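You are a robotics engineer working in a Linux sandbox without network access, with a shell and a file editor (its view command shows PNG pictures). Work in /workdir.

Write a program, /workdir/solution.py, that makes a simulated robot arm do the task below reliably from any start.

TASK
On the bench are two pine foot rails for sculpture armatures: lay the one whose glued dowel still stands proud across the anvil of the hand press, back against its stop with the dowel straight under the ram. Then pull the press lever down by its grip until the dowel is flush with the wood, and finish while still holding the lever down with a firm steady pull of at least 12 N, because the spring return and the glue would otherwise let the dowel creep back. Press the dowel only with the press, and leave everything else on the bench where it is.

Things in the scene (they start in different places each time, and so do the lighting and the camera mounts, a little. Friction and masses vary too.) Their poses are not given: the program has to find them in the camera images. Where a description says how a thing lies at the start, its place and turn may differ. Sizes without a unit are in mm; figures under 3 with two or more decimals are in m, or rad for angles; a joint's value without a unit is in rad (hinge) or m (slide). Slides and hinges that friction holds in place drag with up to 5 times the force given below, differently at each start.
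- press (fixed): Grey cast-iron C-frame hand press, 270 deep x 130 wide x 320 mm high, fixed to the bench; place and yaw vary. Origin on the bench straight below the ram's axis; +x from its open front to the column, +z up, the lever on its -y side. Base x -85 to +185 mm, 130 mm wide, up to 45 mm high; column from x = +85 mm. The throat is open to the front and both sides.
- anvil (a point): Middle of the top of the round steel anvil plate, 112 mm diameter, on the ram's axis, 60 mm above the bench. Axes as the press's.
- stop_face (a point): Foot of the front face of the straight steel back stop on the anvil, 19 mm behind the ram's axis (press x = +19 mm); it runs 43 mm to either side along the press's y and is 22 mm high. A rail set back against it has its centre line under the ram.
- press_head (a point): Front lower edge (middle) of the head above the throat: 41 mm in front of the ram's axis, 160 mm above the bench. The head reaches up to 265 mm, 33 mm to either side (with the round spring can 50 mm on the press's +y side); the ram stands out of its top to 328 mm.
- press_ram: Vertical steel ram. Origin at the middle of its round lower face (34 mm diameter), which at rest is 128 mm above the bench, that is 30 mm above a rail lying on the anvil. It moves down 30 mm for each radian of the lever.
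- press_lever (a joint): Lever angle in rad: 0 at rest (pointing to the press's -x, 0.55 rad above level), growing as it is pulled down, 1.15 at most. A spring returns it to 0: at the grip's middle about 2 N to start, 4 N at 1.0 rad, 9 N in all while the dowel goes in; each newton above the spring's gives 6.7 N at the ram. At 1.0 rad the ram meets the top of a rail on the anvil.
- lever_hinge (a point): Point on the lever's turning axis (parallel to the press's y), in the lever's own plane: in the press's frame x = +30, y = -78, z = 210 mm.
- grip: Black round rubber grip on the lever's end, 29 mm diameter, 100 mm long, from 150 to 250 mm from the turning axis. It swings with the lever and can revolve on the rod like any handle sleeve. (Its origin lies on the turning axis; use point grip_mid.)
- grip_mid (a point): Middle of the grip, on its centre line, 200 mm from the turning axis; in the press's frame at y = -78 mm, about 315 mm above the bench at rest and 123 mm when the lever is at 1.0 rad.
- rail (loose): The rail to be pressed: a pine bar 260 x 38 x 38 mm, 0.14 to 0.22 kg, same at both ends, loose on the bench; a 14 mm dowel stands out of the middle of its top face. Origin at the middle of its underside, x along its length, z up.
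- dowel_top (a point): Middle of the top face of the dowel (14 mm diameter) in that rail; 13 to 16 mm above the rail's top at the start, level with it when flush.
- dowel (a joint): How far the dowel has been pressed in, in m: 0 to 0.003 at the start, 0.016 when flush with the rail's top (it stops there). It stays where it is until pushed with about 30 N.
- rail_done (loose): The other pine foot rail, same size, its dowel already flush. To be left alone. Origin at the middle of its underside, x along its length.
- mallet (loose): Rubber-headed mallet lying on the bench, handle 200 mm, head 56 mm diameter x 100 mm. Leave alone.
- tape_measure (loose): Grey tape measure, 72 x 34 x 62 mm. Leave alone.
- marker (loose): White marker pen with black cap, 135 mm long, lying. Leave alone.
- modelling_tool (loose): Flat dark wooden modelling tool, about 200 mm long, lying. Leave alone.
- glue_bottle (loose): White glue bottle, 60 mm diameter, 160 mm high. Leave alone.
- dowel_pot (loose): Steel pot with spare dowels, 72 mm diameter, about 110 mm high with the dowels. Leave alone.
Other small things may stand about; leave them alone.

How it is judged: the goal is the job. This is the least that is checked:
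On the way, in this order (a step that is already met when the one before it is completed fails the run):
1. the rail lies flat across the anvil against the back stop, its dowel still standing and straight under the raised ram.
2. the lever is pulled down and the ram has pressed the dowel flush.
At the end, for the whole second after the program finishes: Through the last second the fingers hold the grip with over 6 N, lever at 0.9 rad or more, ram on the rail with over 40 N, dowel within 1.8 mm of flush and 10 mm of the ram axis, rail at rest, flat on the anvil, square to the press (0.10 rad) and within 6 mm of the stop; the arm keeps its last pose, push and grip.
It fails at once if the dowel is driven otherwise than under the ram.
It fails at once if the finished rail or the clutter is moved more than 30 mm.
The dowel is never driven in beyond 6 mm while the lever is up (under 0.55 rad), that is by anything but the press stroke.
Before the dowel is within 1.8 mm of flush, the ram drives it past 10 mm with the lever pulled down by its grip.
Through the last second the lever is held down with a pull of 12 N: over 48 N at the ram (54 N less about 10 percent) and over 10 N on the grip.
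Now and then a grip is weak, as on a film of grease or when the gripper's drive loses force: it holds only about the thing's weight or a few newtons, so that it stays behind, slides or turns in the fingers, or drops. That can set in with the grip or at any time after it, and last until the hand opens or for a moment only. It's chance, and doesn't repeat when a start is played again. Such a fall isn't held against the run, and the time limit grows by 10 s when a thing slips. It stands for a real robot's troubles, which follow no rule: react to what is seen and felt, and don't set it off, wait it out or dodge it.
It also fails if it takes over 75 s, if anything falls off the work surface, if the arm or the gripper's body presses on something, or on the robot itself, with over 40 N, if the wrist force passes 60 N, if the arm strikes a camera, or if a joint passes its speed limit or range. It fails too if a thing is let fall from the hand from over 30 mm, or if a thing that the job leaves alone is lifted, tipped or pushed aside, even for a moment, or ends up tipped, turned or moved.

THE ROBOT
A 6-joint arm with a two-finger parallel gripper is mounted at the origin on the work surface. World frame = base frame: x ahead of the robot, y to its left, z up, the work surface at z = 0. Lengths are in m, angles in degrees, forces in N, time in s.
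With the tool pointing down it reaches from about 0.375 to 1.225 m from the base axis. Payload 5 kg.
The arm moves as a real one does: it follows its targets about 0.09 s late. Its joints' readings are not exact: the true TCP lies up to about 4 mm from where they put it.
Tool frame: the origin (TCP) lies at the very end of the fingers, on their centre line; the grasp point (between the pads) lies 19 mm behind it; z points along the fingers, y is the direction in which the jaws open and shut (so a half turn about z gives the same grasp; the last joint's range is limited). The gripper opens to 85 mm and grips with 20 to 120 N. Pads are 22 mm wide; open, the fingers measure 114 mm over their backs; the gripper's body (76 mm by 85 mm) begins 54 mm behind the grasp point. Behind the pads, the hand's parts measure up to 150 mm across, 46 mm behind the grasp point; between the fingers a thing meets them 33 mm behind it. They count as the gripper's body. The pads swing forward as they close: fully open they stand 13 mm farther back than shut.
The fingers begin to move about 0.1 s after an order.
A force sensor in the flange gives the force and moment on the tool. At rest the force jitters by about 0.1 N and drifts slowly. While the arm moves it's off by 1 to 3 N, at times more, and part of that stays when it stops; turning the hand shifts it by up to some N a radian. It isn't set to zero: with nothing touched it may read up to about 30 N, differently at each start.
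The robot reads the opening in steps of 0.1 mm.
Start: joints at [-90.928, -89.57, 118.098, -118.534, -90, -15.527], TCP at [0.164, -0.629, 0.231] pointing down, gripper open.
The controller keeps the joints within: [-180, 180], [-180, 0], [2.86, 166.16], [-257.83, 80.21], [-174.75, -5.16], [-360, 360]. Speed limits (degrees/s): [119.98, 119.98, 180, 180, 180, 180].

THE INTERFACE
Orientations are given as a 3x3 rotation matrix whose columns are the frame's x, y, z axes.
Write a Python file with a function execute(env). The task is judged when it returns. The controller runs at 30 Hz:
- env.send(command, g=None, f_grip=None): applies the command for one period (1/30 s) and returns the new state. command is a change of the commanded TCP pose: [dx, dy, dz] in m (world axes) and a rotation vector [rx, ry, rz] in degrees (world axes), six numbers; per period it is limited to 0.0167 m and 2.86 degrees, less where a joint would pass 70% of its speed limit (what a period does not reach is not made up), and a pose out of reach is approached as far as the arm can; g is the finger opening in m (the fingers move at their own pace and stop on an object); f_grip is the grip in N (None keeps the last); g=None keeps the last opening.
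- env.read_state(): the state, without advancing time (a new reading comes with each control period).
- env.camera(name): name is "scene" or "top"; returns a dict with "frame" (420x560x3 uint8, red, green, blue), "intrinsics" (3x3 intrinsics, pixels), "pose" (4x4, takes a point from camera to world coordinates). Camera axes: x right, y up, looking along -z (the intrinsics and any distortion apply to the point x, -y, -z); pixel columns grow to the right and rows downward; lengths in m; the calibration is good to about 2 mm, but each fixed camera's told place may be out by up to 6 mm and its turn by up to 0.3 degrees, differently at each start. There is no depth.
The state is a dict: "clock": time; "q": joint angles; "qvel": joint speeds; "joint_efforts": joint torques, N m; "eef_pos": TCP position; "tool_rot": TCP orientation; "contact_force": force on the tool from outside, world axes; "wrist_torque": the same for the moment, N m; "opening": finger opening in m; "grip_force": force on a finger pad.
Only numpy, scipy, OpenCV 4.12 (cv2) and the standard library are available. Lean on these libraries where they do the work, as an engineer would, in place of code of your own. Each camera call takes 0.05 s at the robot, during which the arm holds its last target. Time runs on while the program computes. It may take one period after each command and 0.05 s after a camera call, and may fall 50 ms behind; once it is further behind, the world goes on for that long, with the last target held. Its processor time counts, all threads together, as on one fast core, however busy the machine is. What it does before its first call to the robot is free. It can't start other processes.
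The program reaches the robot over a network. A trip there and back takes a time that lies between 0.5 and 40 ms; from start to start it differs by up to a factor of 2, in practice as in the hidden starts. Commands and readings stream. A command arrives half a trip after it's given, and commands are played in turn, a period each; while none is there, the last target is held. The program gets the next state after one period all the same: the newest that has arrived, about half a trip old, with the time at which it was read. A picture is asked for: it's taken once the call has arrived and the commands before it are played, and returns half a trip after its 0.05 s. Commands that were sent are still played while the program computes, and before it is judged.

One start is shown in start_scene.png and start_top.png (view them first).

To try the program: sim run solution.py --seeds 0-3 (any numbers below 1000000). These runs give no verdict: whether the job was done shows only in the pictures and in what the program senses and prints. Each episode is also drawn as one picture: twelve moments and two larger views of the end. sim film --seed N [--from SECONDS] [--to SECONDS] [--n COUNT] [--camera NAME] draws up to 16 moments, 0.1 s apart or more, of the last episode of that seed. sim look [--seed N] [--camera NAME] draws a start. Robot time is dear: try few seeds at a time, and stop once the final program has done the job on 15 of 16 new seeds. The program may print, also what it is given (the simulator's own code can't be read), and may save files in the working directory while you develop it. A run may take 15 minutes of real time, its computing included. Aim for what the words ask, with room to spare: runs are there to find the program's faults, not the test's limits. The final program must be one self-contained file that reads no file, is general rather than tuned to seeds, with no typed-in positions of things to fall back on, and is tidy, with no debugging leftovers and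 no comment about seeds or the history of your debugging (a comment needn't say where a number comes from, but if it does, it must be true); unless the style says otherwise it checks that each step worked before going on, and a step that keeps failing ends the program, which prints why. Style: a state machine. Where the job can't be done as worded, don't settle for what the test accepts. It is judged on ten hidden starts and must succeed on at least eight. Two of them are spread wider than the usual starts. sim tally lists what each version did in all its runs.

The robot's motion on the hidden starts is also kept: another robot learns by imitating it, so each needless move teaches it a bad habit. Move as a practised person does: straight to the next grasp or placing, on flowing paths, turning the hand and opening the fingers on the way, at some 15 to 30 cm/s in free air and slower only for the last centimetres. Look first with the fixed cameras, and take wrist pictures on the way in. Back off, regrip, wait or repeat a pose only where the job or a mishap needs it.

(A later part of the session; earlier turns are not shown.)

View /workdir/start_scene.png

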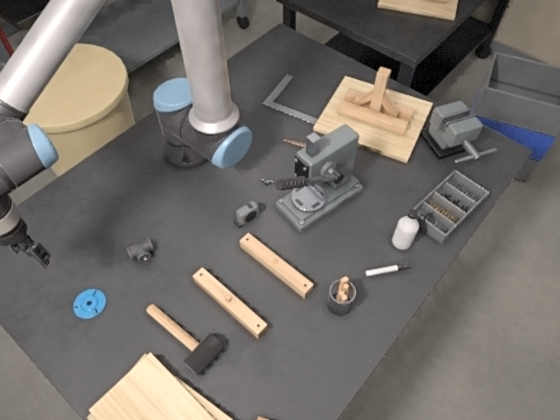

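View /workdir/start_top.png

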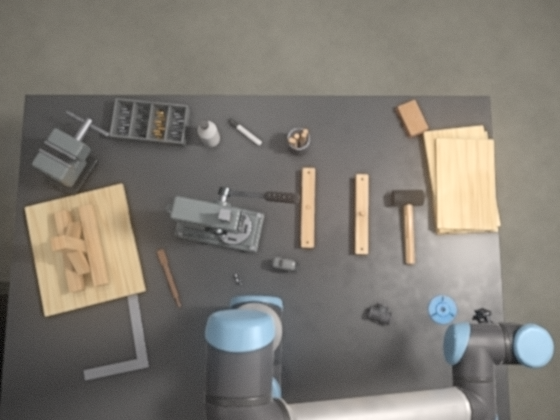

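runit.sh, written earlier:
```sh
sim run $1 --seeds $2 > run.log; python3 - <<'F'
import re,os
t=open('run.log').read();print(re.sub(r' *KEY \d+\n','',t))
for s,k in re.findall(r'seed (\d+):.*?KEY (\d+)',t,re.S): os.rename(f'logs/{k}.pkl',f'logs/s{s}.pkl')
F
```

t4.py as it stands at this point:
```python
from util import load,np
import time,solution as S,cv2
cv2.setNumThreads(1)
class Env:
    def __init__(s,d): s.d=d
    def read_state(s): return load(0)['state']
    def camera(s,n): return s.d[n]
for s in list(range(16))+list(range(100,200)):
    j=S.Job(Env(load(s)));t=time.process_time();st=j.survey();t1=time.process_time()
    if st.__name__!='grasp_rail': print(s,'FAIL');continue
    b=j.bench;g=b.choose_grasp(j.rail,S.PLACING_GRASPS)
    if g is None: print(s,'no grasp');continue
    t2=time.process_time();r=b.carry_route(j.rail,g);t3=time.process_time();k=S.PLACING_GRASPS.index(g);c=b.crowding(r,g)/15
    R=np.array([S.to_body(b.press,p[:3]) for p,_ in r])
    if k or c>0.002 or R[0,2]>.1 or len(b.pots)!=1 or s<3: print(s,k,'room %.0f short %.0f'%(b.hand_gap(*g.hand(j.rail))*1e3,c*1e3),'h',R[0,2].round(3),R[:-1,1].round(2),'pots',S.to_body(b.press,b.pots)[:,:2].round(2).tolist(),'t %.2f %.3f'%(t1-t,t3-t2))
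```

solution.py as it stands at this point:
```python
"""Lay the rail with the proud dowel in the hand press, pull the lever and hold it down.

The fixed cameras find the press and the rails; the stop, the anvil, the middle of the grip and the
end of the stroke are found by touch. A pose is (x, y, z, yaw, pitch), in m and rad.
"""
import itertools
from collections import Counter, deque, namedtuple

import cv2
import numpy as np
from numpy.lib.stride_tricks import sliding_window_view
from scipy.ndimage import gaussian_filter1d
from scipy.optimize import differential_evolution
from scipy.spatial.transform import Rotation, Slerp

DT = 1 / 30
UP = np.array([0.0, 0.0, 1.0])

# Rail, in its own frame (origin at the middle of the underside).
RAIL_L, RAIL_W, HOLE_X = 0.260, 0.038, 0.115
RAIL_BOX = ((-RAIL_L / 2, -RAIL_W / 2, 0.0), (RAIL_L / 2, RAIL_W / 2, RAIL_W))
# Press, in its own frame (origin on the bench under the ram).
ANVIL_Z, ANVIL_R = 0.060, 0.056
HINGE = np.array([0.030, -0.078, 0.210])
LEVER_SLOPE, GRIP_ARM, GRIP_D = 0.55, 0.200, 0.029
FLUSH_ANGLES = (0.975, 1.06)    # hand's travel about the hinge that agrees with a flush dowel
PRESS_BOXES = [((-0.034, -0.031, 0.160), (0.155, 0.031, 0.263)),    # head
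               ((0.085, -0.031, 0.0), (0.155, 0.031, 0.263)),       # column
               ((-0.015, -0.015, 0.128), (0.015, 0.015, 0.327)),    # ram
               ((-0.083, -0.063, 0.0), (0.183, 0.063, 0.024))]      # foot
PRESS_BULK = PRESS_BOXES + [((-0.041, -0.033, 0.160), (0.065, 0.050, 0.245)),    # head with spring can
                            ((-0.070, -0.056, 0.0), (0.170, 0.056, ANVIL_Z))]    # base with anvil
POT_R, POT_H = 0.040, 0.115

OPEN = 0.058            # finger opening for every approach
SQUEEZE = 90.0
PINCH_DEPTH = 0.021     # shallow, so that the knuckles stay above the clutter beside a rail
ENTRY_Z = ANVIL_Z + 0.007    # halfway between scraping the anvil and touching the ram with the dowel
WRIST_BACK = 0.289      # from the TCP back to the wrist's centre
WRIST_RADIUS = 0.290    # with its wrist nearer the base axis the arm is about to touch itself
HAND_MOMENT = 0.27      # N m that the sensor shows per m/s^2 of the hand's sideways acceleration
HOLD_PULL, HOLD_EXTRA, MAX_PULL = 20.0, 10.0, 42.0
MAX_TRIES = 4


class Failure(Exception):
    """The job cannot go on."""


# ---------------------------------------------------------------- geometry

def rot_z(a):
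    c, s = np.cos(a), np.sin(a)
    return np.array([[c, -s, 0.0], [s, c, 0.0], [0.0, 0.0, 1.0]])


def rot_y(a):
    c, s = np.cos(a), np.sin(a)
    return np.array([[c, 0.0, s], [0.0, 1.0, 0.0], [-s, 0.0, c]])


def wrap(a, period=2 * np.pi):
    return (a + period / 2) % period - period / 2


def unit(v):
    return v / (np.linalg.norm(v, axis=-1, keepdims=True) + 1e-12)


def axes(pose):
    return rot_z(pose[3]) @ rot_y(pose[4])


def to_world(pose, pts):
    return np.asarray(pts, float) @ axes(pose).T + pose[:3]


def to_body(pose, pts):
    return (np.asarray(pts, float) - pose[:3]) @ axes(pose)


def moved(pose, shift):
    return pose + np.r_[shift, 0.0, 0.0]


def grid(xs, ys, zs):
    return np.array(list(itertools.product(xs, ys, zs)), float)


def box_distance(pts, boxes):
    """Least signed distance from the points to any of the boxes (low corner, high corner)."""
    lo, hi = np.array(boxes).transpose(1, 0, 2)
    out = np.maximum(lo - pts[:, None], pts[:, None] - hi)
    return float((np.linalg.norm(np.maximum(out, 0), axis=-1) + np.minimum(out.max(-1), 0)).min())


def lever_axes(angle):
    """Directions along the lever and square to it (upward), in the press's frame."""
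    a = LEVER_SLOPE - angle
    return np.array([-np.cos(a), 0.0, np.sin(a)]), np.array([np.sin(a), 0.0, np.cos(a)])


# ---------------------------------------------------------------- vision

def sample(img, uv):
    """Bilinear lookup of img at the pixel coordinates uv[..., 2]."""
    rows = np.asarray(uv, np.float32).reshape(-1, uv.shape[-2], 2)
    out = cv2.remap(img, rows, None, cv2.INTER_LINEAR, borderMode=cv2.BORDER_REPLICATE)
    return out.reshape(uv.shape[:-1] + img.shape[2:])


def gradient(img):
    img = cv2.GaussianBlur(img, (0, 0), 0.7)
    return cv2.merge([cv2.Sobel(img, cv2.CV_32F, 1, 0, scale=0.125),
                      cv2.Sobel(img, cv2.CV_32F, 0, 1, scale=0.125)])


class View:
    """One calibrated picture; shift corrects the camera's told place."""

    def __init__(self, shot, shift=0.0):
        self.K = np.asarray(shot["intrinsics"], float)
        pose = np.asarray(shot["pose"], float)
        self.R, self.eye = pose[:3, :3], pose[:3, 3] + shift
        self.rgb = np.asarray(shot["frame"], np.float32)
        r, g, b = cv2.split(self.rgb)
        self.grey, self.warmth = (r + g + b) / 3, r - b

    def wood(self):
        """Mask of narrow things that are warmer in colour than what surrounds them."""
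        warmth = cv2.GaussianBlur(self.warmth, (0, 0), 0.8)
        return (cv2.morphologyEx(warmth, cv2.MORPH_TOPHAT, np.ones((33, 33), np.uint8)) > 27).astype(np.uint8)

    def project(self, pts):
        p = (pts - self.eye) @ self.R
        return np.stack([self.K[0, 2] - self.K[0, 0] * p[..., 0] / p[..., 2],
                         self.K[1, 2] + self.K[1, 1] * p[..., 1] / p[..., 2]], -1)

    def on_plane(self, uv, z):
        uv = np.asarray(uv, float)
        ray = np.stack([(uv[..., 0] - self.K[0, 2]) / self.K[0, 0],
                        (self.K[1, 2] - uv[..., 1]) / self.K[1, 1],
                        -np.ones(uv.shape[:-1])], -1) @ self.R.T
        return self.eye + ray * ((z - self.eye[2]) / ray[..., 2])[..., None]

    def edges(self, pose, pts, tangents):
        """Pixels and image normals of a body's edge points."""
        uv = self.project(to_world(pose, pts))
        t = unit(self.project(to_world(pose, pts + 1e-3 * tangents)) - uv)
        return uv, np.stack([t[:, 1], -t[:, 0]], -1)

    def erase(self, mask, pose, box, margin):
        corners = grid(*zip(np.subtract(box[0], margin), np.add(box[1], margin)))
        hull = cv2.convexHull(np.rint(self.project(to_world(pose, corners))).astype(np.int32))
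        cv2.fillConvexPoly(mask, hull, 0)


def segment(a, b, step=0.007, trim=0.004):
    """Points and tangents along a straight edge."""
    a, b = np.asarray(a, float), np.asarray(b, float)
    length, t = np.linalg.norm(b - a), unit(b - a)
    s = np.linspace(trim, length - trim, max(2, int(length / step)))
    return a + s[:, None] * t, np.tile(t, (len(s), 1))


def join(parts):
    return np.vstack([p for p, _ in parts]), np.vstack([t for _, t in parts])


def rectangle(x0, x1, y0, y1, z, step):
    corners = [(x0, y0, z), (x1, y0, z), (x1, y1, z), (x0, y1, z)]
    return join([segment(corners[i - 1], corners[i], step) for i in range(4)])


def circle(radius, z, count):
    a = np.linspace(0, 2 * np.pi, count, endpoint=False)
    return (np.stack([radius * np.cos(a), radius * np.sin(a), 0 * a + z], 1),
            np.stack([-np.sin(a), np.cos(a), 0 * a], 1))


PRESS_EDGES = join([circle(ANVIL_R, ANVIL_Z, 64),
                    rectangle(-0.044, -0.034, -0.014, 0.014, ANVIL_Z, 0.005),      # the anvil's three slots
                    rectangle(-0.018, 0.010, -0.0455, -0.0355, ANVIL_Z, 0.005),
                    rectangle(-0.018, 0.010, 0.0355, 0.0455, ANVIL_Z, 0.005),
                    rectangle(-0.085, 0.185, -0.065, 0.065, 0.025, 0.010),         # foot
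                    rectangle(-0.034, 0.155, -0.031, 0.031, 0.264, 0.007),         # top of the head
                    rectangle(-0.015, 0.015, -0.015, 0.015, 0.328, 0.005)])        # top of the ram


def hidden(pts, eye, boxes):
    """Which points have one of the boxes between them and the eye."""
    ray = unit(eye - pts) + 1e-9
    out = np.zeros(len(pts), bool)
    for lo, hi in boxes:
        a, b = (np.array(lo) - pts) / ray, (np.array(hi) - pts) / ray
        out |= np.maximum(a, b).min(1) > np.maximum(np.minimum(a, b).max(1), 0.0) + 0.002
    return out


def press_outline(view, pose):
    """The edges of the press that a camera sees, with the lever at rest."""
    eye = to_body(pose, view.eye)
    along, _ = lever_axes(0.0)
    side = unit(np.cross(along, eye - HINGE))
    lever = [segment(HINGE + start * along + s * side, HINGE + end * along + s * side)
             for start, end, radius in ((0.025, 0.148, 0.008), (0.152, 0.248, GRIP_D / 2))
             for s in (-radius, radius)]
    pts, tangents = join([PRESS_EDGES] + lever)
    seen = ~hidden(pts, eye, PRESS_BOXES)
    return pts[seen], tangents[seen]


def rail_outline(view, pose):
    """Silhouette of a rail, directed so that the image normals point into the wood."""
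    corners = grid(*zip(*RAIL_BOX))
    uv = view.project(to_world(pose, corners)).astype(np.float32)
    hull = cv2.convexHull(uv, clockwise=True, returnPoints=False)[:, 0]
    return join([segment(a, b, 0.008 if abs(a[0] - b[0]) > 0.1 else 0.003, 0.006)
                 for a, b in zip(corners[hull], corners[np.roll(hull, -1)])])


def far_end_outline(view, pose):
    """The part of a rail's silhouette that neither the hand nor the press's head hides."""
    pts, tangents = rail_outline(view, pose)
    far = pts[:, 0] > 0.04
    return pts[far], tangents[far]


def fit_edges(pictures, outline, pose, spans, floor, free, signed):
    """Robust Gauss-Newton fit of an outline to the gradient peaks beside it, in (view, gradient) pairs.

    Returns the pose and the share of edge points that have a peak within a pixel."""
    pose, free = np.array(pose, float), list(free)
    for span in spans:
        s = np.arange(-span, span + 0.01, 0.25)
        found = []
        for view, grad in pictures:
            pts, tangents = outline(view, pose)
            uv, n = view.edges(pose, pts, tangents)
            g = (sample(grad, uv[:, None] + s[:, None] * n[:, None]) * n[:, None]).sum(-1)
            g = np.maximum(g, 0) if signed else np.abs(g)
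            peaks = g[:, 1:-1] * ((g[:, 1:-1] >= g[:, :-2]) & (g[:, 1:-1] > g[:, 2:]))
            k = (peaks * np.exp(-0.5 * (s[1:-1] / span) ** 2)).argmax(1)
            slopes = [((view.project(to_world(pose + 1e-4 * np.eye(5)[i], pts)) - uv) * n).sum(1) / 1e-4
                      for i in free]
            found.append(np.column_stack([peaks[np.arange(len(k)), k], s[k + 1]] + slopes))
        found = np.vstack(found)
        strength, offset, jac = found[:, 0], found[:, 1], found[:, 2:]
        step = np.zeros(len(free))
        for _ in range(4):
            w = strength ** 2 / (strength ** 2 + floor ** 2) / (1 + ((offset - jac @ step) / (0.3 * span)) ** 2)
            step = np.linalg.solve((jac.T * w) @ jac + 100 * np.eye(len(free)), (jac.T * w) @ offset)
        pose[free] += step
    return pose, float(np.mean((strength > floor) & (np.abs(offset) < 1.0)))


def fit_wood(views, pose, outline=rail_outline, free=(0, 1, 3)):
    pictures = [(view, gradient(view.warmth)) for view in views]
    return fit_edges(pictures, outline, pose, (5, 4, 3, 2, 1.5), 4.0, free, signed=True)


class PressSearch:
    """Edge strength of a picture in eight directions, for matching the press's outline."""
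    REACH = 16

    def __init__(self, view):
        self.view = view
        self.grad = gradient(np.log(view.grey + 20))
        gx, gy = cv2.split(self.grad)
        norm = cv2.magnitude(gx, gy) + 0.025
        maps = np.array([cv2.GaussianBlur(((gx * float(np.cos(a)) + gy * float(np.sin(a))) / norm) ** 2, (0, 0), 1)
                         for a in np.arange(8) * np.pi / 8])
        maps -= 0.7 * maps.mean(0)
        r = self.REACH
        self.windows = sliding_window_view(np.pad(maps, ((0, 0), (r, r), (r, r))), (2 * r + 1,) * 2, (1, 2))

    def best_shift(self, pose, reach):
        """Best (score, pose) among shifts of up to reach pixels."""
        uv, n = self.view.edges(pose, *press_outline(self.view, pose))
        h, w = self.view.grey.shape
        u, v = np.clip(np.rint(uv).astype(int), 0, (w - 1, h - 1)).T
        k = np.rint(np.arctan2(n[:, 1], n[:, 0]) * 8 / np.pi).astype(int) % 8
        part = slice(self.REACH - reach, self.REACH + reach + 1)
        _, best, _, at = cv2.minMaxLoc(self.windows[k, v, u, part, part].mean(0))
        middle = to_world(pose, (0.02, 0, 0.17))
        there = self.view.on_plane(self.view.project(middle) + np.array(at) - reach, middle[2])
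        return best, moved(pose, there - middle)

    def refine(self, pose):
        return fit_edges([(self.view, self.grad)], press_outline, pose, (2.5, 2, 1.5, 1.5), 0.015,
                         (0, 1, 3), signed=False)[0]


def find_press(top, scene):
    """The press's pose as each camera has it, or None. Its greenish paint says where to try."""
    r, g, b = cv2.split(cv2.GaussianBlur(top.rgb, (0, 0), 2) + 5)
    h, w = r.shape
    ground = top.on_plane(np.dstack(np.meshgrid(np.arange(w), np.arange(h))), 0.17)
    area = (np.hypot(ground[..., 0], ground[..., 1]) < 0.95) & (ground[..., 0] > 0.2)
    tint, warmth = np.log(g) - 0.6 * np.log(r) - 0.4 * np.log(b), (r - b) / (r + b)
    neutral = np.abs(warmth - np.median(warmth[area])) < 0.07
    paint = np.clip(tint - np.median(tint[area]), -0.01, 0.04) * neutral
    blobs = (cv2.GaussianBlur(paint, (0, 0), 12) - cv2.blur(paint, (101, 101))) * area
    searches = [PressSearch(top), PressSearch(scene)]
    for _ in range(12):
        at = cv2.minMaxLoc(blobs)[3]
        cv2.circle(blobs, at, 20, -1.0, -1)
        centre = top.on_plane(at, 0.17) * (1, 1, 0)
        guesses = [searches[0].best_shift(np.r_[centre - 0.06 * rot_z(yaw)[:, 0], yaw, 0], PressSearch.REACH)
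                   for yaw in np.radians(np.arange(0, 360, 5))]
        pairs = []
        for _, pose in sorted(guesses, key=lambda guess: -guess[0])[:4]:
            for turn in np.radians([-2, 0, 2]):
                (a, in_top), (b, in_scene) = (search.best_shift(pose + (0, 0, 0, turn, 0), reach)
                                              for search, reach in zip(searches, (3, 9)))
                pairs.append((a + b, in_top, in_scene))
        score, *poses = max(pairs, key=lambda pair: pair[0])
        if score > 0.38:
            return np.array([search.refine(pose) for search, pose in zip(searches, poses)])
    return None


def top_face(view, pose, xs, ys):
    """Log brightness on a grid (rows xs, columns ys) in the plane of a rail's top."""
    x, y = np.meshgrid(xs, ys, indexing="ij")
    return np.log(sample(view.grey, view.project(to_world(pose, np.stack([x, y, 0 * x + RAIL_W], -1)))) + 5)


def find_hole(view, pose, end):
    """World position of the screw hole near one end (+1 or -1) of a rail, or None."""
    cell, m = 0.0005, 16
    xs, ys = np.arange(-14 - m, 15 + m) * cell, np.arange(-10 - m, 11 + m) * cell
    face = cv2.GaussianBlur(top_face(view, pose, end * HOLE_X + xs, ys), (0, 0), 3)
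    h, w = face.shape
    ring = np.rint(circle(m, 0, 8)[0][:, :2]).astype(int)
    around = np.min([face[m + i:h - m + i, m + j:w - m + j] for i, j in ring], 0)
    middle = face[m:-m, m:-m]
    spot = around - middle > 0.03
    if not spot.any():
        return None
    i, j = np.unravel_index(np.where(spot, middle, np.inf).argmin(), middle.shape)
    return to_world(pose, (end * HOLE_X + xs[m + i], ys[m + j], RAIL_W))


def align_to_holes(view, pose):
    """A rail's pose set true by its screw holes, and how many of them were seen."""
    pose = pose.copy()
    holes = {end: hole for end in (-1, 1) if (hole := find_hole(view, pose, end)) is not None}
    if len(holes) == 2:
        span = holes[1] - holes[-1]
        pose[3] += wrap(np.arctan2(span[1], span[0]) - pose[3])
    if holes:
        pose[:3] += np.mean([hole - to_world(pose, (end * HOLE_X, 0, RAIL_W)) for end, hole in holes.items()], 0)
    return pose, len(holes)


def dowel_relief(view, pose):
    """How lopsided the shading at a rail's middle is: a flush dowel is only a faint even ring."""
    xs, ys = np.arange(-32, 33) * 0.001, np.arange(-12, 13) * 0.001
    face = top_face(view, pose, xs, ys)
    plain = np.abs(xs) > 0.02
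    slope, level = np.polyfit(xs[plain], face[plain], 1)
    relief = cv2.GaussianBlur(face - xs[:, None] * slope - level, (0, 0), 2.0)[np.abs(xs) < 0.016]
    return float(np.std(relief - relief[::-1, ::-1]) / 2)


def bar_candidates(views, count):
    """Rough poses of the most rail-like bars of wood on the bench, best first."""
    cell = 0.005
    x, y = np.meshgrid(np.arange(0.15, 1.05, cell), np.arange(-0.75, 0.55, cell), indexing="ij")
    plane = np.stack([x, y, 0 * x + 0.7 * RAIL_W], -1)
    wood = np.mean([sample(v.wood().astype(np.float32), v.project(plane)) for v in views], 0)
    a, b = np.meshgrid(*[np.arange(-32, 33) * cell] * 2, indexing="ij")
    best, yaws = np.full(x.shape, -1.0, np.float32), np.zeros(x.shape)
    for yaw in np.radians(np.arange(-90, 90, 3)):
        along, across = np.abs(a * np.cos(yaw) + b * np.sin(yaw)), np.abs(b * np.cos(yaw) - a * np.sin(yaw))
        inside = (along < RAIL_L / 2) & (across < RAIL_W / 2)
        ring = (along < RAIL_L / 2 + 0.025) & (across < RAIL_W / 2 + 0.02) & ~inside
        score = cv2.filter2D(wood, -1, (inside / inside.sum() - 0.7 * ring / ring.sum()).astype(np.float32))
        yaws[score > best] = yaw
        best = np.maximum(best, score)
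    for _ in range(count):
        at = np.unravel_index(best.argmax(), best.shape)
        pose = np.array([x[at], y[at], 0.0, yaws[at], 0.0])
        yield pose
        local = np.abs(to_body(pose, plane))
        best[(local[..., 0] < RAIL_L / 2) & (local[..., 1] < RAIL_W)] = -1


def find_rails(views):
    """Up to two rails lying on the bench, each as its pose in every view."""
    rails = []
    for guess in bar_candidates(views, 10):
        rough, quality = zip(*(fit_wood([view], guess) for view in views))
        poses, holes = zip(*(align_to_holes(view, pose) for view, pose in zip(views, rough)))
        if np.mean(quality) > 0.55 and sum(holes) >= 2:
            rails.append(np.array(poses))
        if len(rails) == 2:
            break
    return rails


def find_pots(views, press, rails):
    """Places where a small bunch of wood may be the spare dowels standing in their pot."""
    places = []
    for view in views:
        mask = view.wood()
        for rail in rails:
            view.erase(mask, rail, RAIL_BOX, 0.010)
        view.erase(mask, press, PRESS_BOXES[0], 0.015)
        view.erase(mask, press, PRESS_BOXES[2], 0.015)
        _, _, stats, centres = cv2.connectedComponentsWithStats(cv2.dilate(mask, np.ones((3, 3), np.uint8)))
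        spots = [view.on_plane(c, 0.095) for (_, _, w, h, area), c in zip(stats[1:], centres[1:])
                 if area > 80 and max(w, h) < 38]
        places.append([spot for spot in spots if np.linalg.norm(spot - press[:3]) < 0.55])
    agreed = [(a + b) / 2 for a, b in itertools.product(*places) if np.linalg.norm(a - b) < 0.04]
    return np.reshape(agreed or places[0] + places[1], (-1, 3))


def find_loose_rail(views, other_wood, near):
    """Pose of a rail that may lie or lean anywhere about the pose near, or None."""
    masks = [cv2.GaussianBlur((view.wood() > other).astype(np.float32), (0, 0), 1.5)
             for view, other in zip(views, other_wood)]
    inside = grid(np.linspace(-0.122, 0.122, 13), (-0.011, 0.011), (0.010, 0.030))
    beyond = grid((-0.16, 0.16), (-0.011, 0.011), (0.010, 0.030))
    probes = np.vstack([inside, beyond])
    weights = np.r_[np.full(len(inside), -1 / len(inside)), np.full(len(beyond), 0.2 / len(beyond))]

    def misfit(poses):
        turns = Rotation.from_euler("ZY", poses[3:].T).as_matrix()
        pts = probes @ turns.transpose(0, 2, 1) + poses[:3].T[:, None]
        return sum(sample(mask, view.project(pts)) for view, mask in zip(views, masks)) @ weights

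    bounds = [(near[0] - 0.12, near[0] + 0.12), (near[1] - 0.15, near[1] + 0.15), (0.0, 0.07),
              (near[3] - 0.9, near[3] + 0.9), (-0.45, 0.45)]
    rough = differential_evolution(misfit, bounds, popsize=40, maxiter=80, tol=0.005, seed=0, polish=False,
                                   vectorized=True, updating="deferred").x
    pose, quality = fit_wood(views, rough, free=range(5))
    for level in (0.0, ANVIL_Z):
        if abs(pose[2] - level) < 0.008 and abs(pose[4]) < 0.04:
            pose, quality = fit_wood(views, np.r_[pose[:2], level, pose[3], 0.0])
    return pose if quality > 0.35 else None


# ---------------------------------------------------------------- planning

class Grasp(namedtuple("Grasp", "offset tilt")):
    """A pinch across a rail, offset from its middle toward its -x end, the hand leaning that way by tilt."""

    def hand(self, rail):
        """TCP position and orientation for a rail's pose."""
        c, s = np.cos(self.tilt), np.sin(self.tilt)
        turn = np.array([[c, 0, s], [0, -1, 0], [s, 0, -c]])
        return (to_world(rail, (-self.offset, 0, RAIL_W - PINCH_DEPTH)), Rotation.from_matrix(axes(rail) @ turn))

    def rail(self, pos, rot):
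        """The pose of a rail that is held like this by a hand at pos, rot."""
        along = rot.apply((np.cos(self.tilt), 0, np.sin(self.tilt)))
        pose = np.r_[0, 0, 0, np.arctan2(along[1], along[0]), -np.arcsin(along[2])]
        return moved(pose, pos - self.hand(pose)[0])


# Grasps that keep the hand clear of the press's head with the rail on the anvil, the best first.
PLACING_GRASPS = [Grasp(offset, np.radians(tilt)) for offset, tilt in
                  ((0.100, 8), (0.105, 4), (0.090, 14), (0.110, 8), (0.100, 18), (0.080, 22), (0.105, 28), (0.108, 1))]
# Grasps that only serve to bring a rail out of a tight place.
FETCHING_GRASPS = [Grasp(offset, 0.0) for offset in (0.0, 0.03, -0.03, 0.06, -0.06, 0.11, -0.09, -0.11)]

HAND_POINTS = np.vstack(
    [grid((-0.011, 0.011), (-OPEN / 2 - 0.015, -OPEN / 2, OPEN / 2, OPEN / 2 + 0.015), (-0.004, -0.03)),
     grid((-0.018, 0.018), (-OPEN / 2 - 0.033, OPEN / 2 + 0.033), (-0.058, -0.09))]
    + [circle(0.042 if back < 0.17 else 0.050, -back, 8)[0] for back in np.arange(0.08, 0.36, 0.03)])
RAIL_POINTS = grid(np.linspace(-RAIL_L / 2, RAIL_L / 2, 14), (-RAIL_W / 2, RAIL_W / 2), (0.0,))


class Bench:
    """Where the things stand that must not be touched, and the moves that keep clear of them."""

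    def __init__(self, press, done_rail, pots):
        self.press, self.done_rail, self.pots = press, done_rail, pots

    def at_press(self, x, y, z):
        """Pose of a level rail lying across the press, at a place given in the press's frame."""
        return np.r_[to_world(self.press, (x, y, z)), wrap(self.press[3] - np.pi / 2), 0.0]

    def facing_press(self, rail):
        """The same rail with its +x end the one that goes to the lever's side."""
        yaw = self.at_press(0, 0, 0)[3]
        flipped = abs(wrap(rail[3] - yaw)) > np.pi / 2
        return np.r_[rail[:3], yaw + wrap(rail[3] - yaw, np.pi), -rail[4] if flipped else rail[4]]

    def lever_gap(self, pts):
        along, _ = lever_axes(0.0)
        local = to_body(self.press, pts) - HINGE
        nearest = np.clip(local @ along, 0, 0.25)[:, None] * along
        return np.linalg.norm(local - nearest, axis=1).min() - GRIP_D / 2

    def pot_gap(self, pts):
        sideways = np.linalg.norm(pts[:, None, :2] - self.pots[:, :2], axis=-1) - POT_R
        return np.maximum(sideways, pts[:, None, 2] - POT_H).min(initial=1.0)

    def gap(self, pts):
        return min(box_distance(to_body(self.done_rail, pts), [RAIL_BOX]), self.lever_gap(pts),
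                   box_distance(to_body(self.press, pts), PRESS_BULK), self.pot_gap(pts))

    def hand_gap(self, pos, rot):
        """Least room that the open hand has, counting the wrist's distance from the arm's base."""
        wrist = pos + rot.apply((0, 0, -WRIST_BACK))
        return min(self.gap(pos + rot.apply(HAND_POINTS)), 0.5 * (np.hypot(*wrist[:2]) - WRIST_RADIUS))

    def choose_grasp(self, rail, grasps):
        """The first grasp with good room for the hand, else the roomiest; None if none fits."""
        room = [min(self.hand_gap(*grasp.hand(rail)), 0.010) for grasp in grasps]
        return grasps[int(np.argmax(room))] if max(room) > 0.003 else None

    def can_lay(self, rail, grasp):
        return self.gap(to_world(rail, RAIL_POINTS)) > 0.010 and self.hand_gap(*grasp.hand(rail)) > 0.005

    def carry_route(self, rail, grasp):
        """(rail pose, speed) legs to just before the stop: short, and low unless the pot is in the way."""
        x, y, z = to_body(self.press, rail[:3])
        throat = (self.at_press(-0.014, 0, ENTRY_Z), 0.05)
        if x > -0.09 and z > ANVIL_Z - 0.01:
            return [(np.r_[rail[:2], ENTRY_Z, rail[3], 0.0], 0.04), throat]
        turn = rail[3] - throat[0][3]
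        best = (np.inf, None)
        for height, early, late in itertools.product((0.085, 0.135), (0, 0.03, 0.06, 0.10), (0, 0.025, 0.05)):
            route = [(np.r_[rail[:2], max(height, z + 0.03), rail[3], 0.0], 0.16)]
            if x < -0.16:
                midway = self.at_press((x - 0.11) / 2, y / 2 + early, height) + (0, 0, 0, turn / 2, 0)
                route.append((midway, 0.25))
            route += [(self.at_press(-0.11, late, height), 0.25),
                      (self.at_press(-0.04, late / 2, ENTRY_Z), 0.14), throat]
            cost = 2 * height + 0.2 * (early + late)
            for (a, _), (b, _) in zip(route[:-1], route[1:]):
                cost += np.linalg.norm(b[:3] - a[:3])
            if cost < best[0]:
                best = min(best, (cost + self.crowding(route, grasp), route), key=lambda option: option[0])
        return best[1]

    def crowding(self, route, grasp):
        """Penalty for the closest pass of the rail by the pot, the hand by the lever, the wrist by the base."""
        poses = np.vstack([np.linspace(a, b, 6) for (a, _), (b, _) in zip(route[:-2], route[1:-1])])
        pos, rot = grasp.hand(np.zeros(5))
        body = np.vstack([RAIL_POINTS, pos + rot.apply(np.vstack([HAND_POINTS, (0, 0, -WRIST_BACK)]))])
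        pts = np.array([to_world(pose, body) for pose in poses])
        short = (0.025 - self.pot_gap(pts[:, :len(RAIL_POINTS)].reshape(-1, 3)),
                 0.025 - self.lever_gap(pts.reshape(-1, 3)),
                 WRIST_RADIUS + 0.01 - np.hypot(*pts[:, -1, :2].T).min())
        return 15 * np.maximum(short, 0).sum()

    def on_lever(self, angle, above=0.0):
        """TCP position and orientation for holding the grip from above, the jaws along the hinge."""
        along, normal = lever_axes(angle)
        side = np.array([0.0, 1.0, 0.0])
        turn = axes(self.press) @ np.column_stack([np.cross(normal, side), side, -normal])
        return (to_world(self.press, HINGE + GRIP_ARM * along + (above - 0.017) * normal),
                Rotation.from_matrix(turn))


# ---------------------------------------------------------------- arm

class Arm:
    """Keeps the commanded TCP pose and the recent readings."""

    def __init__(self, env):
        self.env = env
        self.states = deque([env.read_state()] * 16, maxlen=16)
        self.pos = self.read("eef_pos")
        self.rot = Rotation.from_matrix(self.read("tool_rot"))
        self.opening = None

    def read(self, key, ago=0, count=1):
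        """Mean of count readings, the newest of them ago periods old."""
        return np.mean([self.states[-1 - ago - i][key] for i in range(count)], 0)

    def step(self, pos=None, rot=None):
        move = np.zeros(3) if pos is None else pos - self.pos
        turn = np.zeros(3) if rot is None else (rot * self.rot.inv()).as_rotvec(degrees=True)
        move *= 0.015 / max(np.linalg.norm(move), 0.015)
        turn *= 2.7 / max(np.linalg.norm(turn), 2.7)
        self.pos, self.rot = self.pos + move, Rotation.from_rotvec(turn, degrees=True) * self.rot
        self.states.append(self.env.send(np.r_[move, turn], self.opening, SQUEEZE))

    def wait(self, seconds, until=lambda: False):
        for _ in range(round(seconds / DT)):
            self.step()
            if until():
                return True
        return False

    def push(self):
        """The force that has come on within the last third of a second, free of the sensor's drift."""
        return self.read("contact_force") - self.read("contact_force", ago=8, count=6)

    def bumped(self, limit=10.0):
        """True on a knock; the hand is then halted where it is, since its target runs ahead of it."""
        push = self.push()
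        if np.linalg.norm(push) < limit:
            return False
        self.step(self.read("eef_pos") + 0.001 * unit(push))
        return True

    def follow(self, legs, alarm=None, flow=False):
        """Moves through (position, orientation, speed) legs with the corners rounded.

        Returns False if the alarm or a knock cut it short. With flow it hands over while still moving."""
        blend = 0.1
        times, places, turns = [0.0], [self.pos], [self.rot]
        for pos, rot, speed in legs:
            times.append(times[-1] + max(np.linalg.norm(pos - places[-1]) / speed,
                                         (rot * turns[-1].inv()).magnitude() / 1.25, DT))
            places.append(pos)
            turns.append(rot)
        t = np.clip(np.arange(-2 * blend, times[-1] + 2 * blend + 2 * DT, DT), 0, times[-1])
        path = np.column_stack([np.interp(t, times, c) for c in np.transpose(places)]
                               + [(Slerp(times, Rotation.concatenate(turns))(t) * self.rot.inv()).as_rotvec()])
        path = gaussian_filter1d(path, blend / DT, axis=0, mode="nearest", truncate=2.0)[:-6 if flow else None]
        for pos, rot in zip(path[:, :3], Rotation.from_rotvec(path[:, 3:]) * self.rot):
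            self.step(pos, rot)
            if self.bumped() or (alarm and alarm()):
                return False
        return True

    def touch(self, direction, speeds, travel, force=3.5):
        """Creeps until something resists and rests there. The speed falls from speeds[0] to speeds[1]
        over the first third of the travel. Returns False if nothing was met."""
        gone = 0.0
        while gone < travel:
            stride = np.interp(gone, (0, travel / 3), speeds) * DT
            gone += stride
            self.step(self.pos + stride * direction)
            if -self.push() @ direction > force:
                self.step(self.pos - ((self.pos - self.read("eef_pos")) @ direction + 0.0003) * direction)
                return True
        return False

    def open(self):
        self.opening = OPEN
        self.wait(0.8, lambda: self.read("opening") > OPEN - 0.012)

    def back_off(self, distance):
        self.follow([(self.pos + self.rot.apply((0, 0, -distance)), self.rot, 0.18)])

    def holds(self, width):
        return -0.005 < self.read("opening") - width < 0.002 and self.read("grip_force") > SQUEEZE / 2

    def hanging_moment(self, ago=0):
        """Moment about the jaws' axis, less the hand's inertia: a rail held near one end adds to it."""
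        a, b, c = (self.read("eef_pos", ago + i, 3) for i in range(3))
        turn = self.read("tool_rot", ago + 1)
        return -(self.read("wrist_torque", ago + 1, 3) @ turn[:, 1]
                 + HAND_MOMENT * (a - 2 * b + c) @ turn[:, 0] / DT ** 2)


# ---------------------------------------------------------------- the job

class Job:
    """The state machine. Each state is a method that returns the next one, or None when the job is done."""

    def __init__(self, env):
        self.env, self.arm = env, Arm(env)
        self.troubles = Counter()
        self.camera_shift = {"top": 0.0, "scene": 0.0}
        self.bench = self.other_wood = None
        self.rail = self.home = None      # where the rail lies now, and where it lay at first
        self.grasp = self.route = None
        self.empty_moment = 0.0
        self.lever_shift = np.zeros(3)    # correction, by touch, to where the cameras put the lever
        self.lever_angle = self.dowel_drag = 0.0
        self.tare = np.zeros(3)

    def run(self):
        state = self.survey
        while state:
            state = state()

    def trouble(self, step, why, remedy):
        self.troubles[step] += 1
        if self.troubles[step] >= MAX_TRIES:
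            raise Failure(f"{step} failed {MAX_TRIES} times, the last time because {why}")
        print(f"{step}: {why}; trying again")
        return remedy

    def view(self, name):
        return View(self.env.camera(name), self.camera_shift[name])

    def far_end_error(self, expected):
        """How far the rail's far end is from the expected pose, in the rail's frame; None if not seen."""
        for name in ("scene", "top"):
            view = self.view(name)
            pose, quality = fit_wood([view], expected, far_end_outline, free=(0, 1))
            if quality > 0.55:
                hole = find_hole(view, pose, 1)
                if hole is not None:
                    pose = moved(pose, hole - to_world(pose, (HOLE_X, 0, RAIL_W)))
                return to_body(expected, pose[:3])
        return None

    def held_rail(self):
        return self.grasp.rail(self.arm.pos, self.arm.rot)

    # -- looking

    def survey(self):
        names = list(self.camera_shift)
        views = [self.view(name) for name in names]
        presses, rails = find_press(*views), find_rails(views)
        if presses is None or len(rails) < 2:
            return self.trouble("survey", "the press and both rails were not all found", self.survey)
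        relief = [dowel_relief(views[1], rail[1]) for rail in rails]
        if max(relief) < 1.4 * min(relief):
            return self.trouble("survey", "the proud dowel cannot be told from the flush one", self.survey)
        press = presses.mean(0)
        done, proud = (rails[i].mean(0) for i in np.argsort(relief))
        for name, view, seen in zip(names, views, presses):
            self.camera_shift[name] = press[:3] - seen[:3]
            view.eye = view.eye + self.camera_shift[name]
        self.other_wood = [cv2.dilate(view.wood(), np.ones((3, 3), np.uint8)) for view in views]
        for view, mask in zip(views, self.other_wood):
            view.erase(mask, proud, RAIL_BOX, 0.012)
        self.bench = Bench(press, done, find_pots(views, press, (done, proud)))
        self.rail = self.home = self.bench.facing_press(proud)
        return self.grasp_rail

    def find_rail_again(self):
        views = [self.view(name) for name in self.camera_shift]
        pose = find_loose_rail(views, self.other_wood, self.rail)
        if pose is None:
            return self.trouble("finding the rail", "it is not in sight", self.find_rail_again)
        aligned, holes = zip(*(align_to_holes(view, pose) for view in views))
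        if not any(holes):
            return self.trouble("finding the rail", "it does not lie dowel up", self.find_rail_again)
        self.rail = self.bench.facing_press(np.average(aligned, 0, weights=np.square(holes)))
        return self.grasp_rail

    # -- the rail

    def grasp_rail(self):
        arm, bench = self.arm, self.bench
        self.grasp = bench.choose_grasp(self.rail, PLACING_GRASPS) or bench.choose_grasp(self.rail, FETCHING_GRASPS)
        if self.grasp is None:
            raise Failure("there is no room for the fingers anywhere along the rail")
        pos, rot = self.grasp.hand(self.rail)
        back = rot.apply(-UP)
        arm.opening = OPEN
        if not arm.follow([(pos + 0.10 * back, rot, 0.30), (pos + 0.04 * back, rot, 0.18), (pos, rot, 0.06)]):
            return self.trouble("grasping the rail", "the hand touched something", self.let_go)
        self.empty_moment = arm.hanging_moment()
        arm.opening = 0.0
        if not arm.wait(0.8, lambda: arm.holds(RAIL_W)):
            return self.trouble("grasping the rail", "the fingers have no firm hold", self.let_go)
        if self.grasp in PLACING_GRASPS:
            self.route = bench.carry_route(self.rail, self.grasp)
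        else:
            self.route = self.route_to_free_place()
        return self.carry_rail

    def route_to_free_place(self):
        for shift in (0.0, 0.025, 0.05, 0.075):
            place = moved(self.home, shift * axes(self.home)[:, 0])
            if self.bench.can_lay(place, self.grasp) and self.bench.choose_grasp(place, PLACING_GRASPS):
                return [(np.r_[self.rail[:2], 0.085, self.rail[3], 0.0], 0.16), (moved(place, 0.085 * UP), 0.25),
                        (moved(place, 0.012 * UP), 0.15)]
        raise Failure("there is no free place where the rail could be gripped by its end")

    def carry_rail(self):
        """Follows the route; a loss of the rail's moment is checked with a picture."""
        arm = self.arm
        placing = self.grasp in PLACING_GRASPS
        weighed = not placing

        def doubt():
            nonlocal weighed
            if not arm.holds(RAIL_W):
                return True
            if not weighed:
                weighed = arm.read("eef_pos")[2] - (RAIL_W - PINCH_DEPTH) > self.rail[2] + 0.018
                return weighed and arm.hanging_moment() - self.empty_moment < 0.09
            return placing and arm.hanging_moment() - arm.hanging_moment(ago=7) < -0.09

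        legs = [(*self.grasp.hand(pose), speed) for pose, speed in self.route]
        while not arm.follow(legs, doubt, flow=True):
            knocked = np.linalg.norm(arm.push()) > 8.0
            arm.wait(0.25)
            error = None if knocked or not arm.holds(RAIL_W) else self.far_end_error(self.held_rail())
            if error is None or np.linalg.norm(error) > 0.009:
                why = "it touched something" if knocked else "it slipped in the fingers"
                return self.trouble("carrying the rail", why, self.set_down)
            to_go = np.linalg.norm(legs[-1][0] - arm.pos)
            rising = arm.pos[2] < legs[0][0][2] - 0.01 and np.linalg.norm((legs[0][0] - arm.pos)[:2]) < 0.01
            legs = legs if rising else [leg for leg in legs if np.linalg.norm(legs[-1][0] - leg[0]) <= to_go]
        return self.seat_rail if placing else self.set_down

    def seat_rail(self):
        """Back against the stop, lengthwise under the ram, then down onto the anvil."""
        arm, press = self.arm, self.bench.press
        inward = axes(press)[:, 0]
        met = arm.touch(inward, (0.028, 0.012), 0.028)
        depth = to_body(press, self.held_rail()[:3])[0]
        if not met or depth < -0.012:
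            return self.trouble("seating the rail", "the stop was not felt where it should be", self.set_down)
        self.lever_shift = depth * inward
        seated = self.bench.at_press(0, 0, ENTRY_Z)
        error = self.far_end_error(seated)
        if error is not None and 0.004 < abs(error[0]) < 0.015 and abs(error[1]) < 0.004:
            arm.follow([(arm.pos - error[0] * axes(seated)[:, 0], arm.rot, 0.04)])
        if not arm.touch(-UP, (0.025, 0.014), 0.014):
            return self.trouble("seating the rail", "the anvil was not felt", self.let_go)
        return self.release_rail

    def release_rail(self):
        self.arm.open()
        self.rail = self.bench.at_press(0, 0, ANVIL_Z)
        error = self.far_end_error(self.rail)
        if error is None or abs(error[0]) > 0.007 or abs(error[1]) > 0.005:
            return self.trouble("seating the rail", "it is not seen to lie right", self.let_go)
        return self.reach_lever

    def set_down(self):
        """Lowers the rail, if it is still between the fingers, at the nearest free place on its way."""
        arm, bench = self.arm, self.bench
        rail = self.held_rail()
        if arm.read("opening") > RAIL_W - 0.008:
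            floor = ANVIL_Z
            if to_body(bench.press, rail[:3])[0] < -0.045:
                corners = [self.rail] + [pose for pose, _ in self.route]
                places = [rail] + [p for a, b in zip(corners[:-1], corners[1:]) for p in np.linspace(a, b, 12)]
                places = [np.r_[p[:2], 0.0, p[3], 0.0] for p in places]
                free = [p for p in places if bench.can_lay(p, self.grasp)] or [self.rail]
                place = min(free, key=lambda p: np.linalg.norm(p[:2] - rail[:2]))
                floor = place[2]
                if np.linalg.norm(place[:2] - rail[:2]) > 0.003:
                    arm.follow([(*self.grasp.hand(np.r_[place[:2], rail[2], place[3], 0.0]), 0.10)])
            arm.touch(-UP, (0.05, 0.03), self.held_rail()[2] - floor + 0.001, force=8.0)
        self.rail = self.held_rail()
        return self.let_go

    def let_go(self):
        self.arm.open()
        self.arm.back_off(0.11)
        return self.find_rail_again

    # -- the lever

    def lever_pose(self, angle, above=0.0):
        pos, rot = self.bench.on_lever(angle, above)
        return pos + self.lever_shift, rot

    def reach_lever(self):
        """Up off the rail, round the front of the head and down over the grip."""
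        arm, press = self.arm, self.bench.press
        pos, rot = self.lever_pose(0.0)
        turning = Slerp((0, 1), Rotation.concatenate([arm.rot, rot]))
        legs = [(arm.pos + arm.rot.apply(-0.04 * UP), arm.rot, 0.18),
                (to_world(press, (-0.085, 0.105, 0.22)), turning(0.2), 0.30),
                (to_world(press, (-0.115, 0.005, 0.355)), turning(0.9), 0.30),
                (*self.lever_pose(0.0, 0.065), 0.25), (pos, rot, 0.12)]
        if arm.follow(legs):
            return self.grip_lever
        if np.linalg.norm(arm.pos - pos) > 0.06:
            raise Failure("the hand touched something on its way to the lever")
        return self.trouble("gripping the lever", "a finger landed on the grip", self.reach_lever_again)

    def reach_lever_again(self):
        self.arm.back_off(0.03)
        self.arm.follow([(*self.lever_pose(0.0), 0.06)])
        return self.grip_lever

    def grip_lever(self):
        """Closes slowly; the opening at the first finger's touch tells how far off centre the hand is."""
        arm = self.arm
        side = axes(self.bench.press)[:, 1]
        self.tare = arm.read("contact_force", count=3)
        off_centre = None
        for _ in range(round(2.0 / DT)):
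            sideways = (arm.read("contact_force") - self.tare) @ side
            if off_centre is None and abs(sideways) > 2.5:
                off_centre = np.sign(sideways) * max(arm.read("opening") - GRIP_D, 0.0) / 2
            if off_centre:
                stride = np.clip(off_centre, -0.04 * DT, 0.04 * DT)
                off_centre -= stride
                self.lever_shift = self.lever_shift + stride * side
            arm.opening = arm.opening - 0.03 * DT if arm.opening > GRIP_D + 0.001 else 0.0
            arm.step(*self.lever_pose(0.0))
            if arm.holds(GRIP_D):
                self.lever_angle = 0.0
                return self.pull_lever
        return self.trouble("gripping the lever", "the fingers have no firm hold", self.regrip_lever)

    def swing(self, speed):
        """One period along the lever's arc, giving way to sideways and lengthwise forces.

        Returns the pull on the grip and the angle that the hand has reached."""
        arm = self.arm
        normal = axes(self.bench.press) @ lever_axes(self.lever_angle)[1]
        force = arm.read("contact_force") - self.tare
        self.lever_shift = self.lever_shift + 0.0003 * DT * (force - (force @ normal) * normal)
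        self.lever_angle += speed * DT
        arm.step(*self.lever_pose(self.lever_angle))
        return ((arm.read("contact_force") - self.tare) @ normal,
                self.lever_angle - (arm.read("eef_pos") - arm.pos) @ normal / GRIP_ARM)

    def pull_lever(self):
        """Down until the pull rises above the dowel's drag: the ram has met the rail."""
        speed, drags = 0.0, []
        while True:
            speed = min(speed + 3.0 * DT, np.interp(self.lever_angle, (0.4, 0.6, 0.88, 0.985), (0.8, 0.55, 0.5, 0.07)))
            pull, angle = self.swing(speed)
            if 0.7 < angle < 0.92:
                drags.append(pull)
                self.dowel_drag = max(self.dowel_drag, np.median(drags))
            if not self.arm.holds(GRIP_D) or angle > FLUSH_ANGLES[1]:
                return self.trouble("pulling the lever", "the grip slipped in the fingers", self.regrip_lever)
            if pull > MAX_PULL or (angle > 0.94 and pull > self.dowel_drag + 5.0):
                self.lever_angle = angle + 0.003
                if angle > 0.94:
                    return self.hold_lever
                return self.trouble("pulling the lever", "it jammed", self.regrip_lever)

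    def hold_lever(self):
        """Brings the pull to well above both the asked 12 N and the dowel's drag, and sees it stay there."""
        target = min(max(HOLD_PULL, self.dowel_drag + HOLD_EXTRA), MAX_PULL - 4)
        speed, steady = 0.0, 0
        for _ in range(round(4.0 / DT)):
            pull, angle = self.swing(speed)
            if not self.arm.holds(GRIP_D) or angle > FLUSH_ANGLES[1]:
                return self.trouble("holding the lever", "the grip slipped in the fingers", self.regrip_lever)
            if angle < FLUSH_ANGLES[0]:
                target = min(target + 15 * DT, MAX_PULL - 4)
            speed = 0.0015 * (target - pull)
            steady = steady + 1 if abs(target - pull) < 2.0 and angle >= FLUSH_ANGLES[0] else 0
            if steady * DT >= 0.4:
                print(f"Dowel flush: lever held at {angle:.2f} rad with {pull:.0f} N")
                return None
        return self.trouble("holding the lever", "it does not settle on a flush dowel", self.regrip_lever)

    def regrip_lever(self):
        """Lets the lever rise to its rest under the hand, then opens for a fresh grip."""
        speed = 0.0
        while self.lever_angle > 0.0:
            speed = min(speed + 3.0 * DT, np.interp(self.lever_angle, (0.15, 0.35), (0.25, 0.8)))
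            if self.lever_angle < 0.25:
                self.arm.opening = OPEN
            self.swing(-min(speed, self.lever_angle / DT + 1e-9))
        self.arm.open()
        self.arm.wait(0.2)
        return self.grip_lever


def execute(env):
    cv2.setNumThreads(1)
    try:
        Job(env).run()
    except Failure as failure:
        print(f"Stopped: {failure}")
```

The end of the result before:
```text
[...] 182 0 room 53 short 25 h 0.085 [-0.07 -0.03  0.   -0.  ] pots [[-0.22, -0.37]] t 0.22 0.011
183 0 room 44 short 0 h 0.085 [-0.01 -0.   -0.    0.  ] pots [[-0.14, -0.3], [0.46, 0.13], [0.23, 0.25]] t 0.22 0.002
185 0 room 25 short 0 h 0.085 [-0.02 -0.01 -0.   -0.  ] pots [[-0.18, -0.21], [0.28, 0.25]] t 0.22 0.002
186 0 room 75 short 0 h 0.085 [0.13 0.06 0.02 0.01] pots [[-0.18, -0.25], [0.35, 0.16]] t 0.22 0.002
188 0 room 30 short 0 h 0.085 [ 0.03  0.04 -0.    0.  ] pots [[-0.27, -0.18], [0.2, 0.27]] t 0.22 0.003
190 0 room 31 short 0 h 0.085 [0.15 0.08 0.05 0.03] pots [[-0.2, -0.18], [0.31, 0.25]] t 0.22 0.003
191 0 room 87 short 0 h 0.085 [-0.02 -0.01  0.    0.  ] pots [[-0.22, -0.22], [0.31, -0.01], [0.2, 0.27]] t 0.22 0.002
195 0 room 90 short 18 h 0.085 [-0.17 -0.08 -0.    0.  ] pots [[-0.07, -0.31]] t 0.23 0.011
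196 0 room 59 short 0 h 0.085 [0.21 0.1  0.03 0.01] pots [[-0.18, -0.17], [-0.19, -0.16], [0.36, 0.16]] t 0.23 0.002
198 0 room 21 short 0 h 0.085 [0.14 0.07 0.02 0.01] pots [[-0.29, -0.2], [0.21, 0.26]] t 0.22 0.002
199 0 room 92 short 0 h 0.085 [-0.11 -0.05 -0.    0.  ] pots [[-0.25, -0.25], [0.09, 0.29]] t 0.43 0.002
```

```bash
cd /workdir; python3 - <<'E'
s=open('solution.py').read()
def rep(a,b):
    global s
    assert s.count(a)==1,a
    s=s.replace(a,b)
rep('''WRIST_BACK = 0.289      # from the TCP back to the wrist's centre
WRIST_RADIUS = 0.290    # with its wrist nearer the base axis the arm is about to touch itself
''','')
rep('''POT_R, POT_H = 0.040, 0.115
''','''POT_R, POT_H = 0.040, 0.115
# Arm: the shoulder's height, the wrist's two offsets, and the TCP's distance from the wrist's centre.
SHOULDER_Z, WRIST_SIDE, WRIST_AHEAD, WRIST_BACK = 0.181, 0.174, 0.120, 0.289
FOLDED = 0.162          # with less than this from shoulder to wrist the arm is about to touch itself
''')
rep('''class Bench:
''','''def fold_room(pos, rot):
    """How much further the elbow could draw the wrist in toward the shoulder."""
    pointing = rot.apply(UP)
    wrist = pos - WRIST_BACK * pointing
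    radius = np.hypot(*wrist[:2])
    side = rot_z(np.arctan2(wrist[1], wrist[0]) - np.arcsin(min(WRIST_SIDE / radius, 1.0)))[:, 1]
    forearm_end = wrist - WRIST_SIDE * side - WRIST_AHEAD * unit(np.cross(pointing, side))
    return min(np.linalg.norm(forearm_end - SHOULDER_Z * UP) - FOLDED, radius - WRIST_SIDE - 0.05)


class Bench:
''')
rep('''        """Least room that the open hand has, counting the wrist's distance from the arm's base."""
        wrist = pos + rot.apply((0, 0, -WRIST_BACK))
        return min(self.gap(pos + rot.apply(HAND_POINTS)), 0.5 * (np.hypot(*wrist[:2]) - WRIST_RADIUS))
''','''        """Least room that the open hand and the folded arm have."""
        return min(self.gap(pos + rot.apply(HAND_POINTS)), fold_room(pos, rot) / 2)
''')
rep('''        room = [min(self.hand_gap(*grasp.hand(rail)), 0.010) for grasp in grasps]
''','''        seated = self.at_press(0, 0, ANVIL_Z)
        room = [min(self.hand_gap(*grasp.hand(rail)), fold_room(*grasp.hand(seated)) / 2, 0.010) for grasp in grasps]
''')
rep('''rot.apply(np.vstack([HAND_POINTS, (0, 0, -WRIST_BACK)]))])''','''rot.apply(HAND_POINTS)])''')
rep('''                 WRIST_RADIUS + 0.01 - np.hypot(*pts[:, -1, :2].T).min())''','''                 0.015 - min(fold_room(*grasp.hand(pose)) for pose in poses[::3]))''')
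rep('''if np.linalg.norm(spot - press[:3]) < 0.55])''','''if -0.55 < to_body(press, spot)[0] < 0.08])''')
rep('''        places.append([spot for spot in spots if -0.55 < to_body(press, spot)[0] < 0.08])''','''        places.append([spot for spot in spots if np.linalg.norm(to_body(press, spot) - (-0.2, 0, 0.095)) < 0.45])''')
open('solution.py','w').write(s)
E
sed -i 's/ or len(b.pots)!=1 or s<3/ or not (S.to_body(b.press,b.pots)[:,1]<0).any()/' t4.py; python3 t4.py
python3 -c "
import solution as S,numpy as np
print(S.fold_room(np.array([.277,0,.015]),S.Rotation.from_matrix(np.diag([1.,-1,-1]))))"
cat solution.py logwrap.py > dev.py; bash runit.sh dev.py 0-2
```

```text
147 0 room 46 short 5 h 0.135 [-0.19 -0.1  -0.    0.  ] pots [[-0.24, -0.28]] t 0.25 0.025
163 0 room 30 short 2 h 0.085 [0.06 0.09 0.03 0.01] pots [[-0.32, -0.11]] t 0.25 0.010
166 0 room 62 short 5 h 0.135 [-0.22 -0.11  0.   -0.  ] pots [[-0.25, -0.29]] t 0.25 0.025
174 1 room 13 short 0 h 0.085 [0.13 0.07 0.02 0.01] pots [[-0.24, -0.28]] t 0.23 0.003
-0.0062601505096450405
seed 0: ran (17.25 s, 0.28 s of it while the program computed)
  peaks (forces smoothed over 0.04 s; joint_speed as a share of its limit): {'wrist_N': 52.98, 'joint_speed': 0.39}
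  printed:
    carrying the rail: it touched something; trying again
    grasping the rail: the hand touched something; trying again
    carrying the rail: it touched something; trying again
    grasping the rail: the hand touched something; trying again
    carrying the rail: it touched something; trying again
    grasping the rail: the hand touched something; trying again
    survey 0.0, grasp_rail 0.0, carry_rail 3.7, set_down 4.3, let_go 4.4, find_rail_again 4.8, grasp_rail 4.8, let_go 5.0, find_rail_again 6.1, grasp_rail 6.1, carry_rail 8.1, set_down 8.7, let_go 8.9, find_rail_again 9.2, grasp_rail 9.2, let_go 9.4, find_rail_again 9.5, grasp_rail 9.5, carry_rail 11.7, set_down 12.3, let_go 12.5, find_rail_again 12.8, grasp_rail 12.8, let_go 13.0, find_rail_again 13.1, grasp_rail 13.1, carry_rail 15.4
    grasp [0.1  0.14] route z [0.085] shift [0. 0. 0.] drag 0.0
    Stopped: carrying the rail failed 4 times, the last time because it touched something
seed 1: ran (17.26 s, 0.28 s of it while the program computed)
  peaks (forces smoothed over 0.04 s; joint_speed as a share of its limit): {'wrist_N': 46.48, 'joint_speed': 0.33}
  printed:
    carrying the rail: it touched something; trying again
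    grasping the rail: the hand touched something; trying again
    carrying the rail: it touched something; trying again
    grasping the rail: the hand touched something; trying again
    carrying the rail: it touched something; trying again
    survey 0.0, grasp_rail 0.0, carry_rail 3.3, set_down 3.9, let_go 4.2, find_rail_again 4.5, grasp_rail 4.5, let_go 4.7, find_rail_again 4.8, grasp_rail 4.8, carry_rail 7.1, set_down 7.7, let_go 8.1, find_rail_again 8.4, grasp_rail 8.4, let_go 8.6, find_rail_again 8.7, grasp_rail 8.7, carry_rail 10.9, set_down 11.6, let_go 12.0, find_rail_again 13.3, grasp_rail 13.3, carry_rail 15.2
    grasp [0.1  0.14] route z [0.085] shift [0. 0. 0.] drag 0.0
    Stopped: carrying the rail failed 4 times, the last time because it touched something
seed 2: ran (22.83 s, 0.33 s of it while the program computed)
  peaks (forces smoothed over 0.04 s; joint_speed as a share of its limit): {'wrist_N': 37.25, 'joint_speed': 0.4}
  printed:
    carrying the rail: it touched something; trying again
    grasping the rail: the hand touched something; trying again
    carrying the rail: it touched something; trying again
    grasping the rail: the hand touched something; trying again
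    grasping the rail: the fingers have no firm hold; trying again
    carrying the rail: it slipped in the fingers; trying again
    survey 0.0, grasp_rail 0.0, carry_rail 3.6, set_down 4.1, let_go 4.2, find_rail_again 4.6, grasp_rail 4.6, let_go 4.8, find_rail_again 6.0, grasp_rail 6.0, carry_rail 7.9, set_down 8.5, let_go 8.6, find_rail_again 9.0, grasp_rail 9.0, let_go 9.2, find_rail_again 10.3, grasp_rail 10.3, let_go 12.9, find_rail_again 14.5, grasp_rail 14.5, carry_rail 16.6, set_down 17.1, let_go 17.5, find_rail_again 18.8, grasp_rail 18.8
    grasp [0.1  0.14] route z [0.085] shift [0. 0. 0.] drag 0.0
    Stopped: grasping the rail failed 4 times, the last time because the fingers have no firm hold
seed 0 drawn, picture: /workdir/pics/film_22_0.png
seed 1 drawn, picture: /workdir/pics/film_22_1.png
seed 2 drawn, picture: /workdir/pics/film_22_2.png
3 run
```

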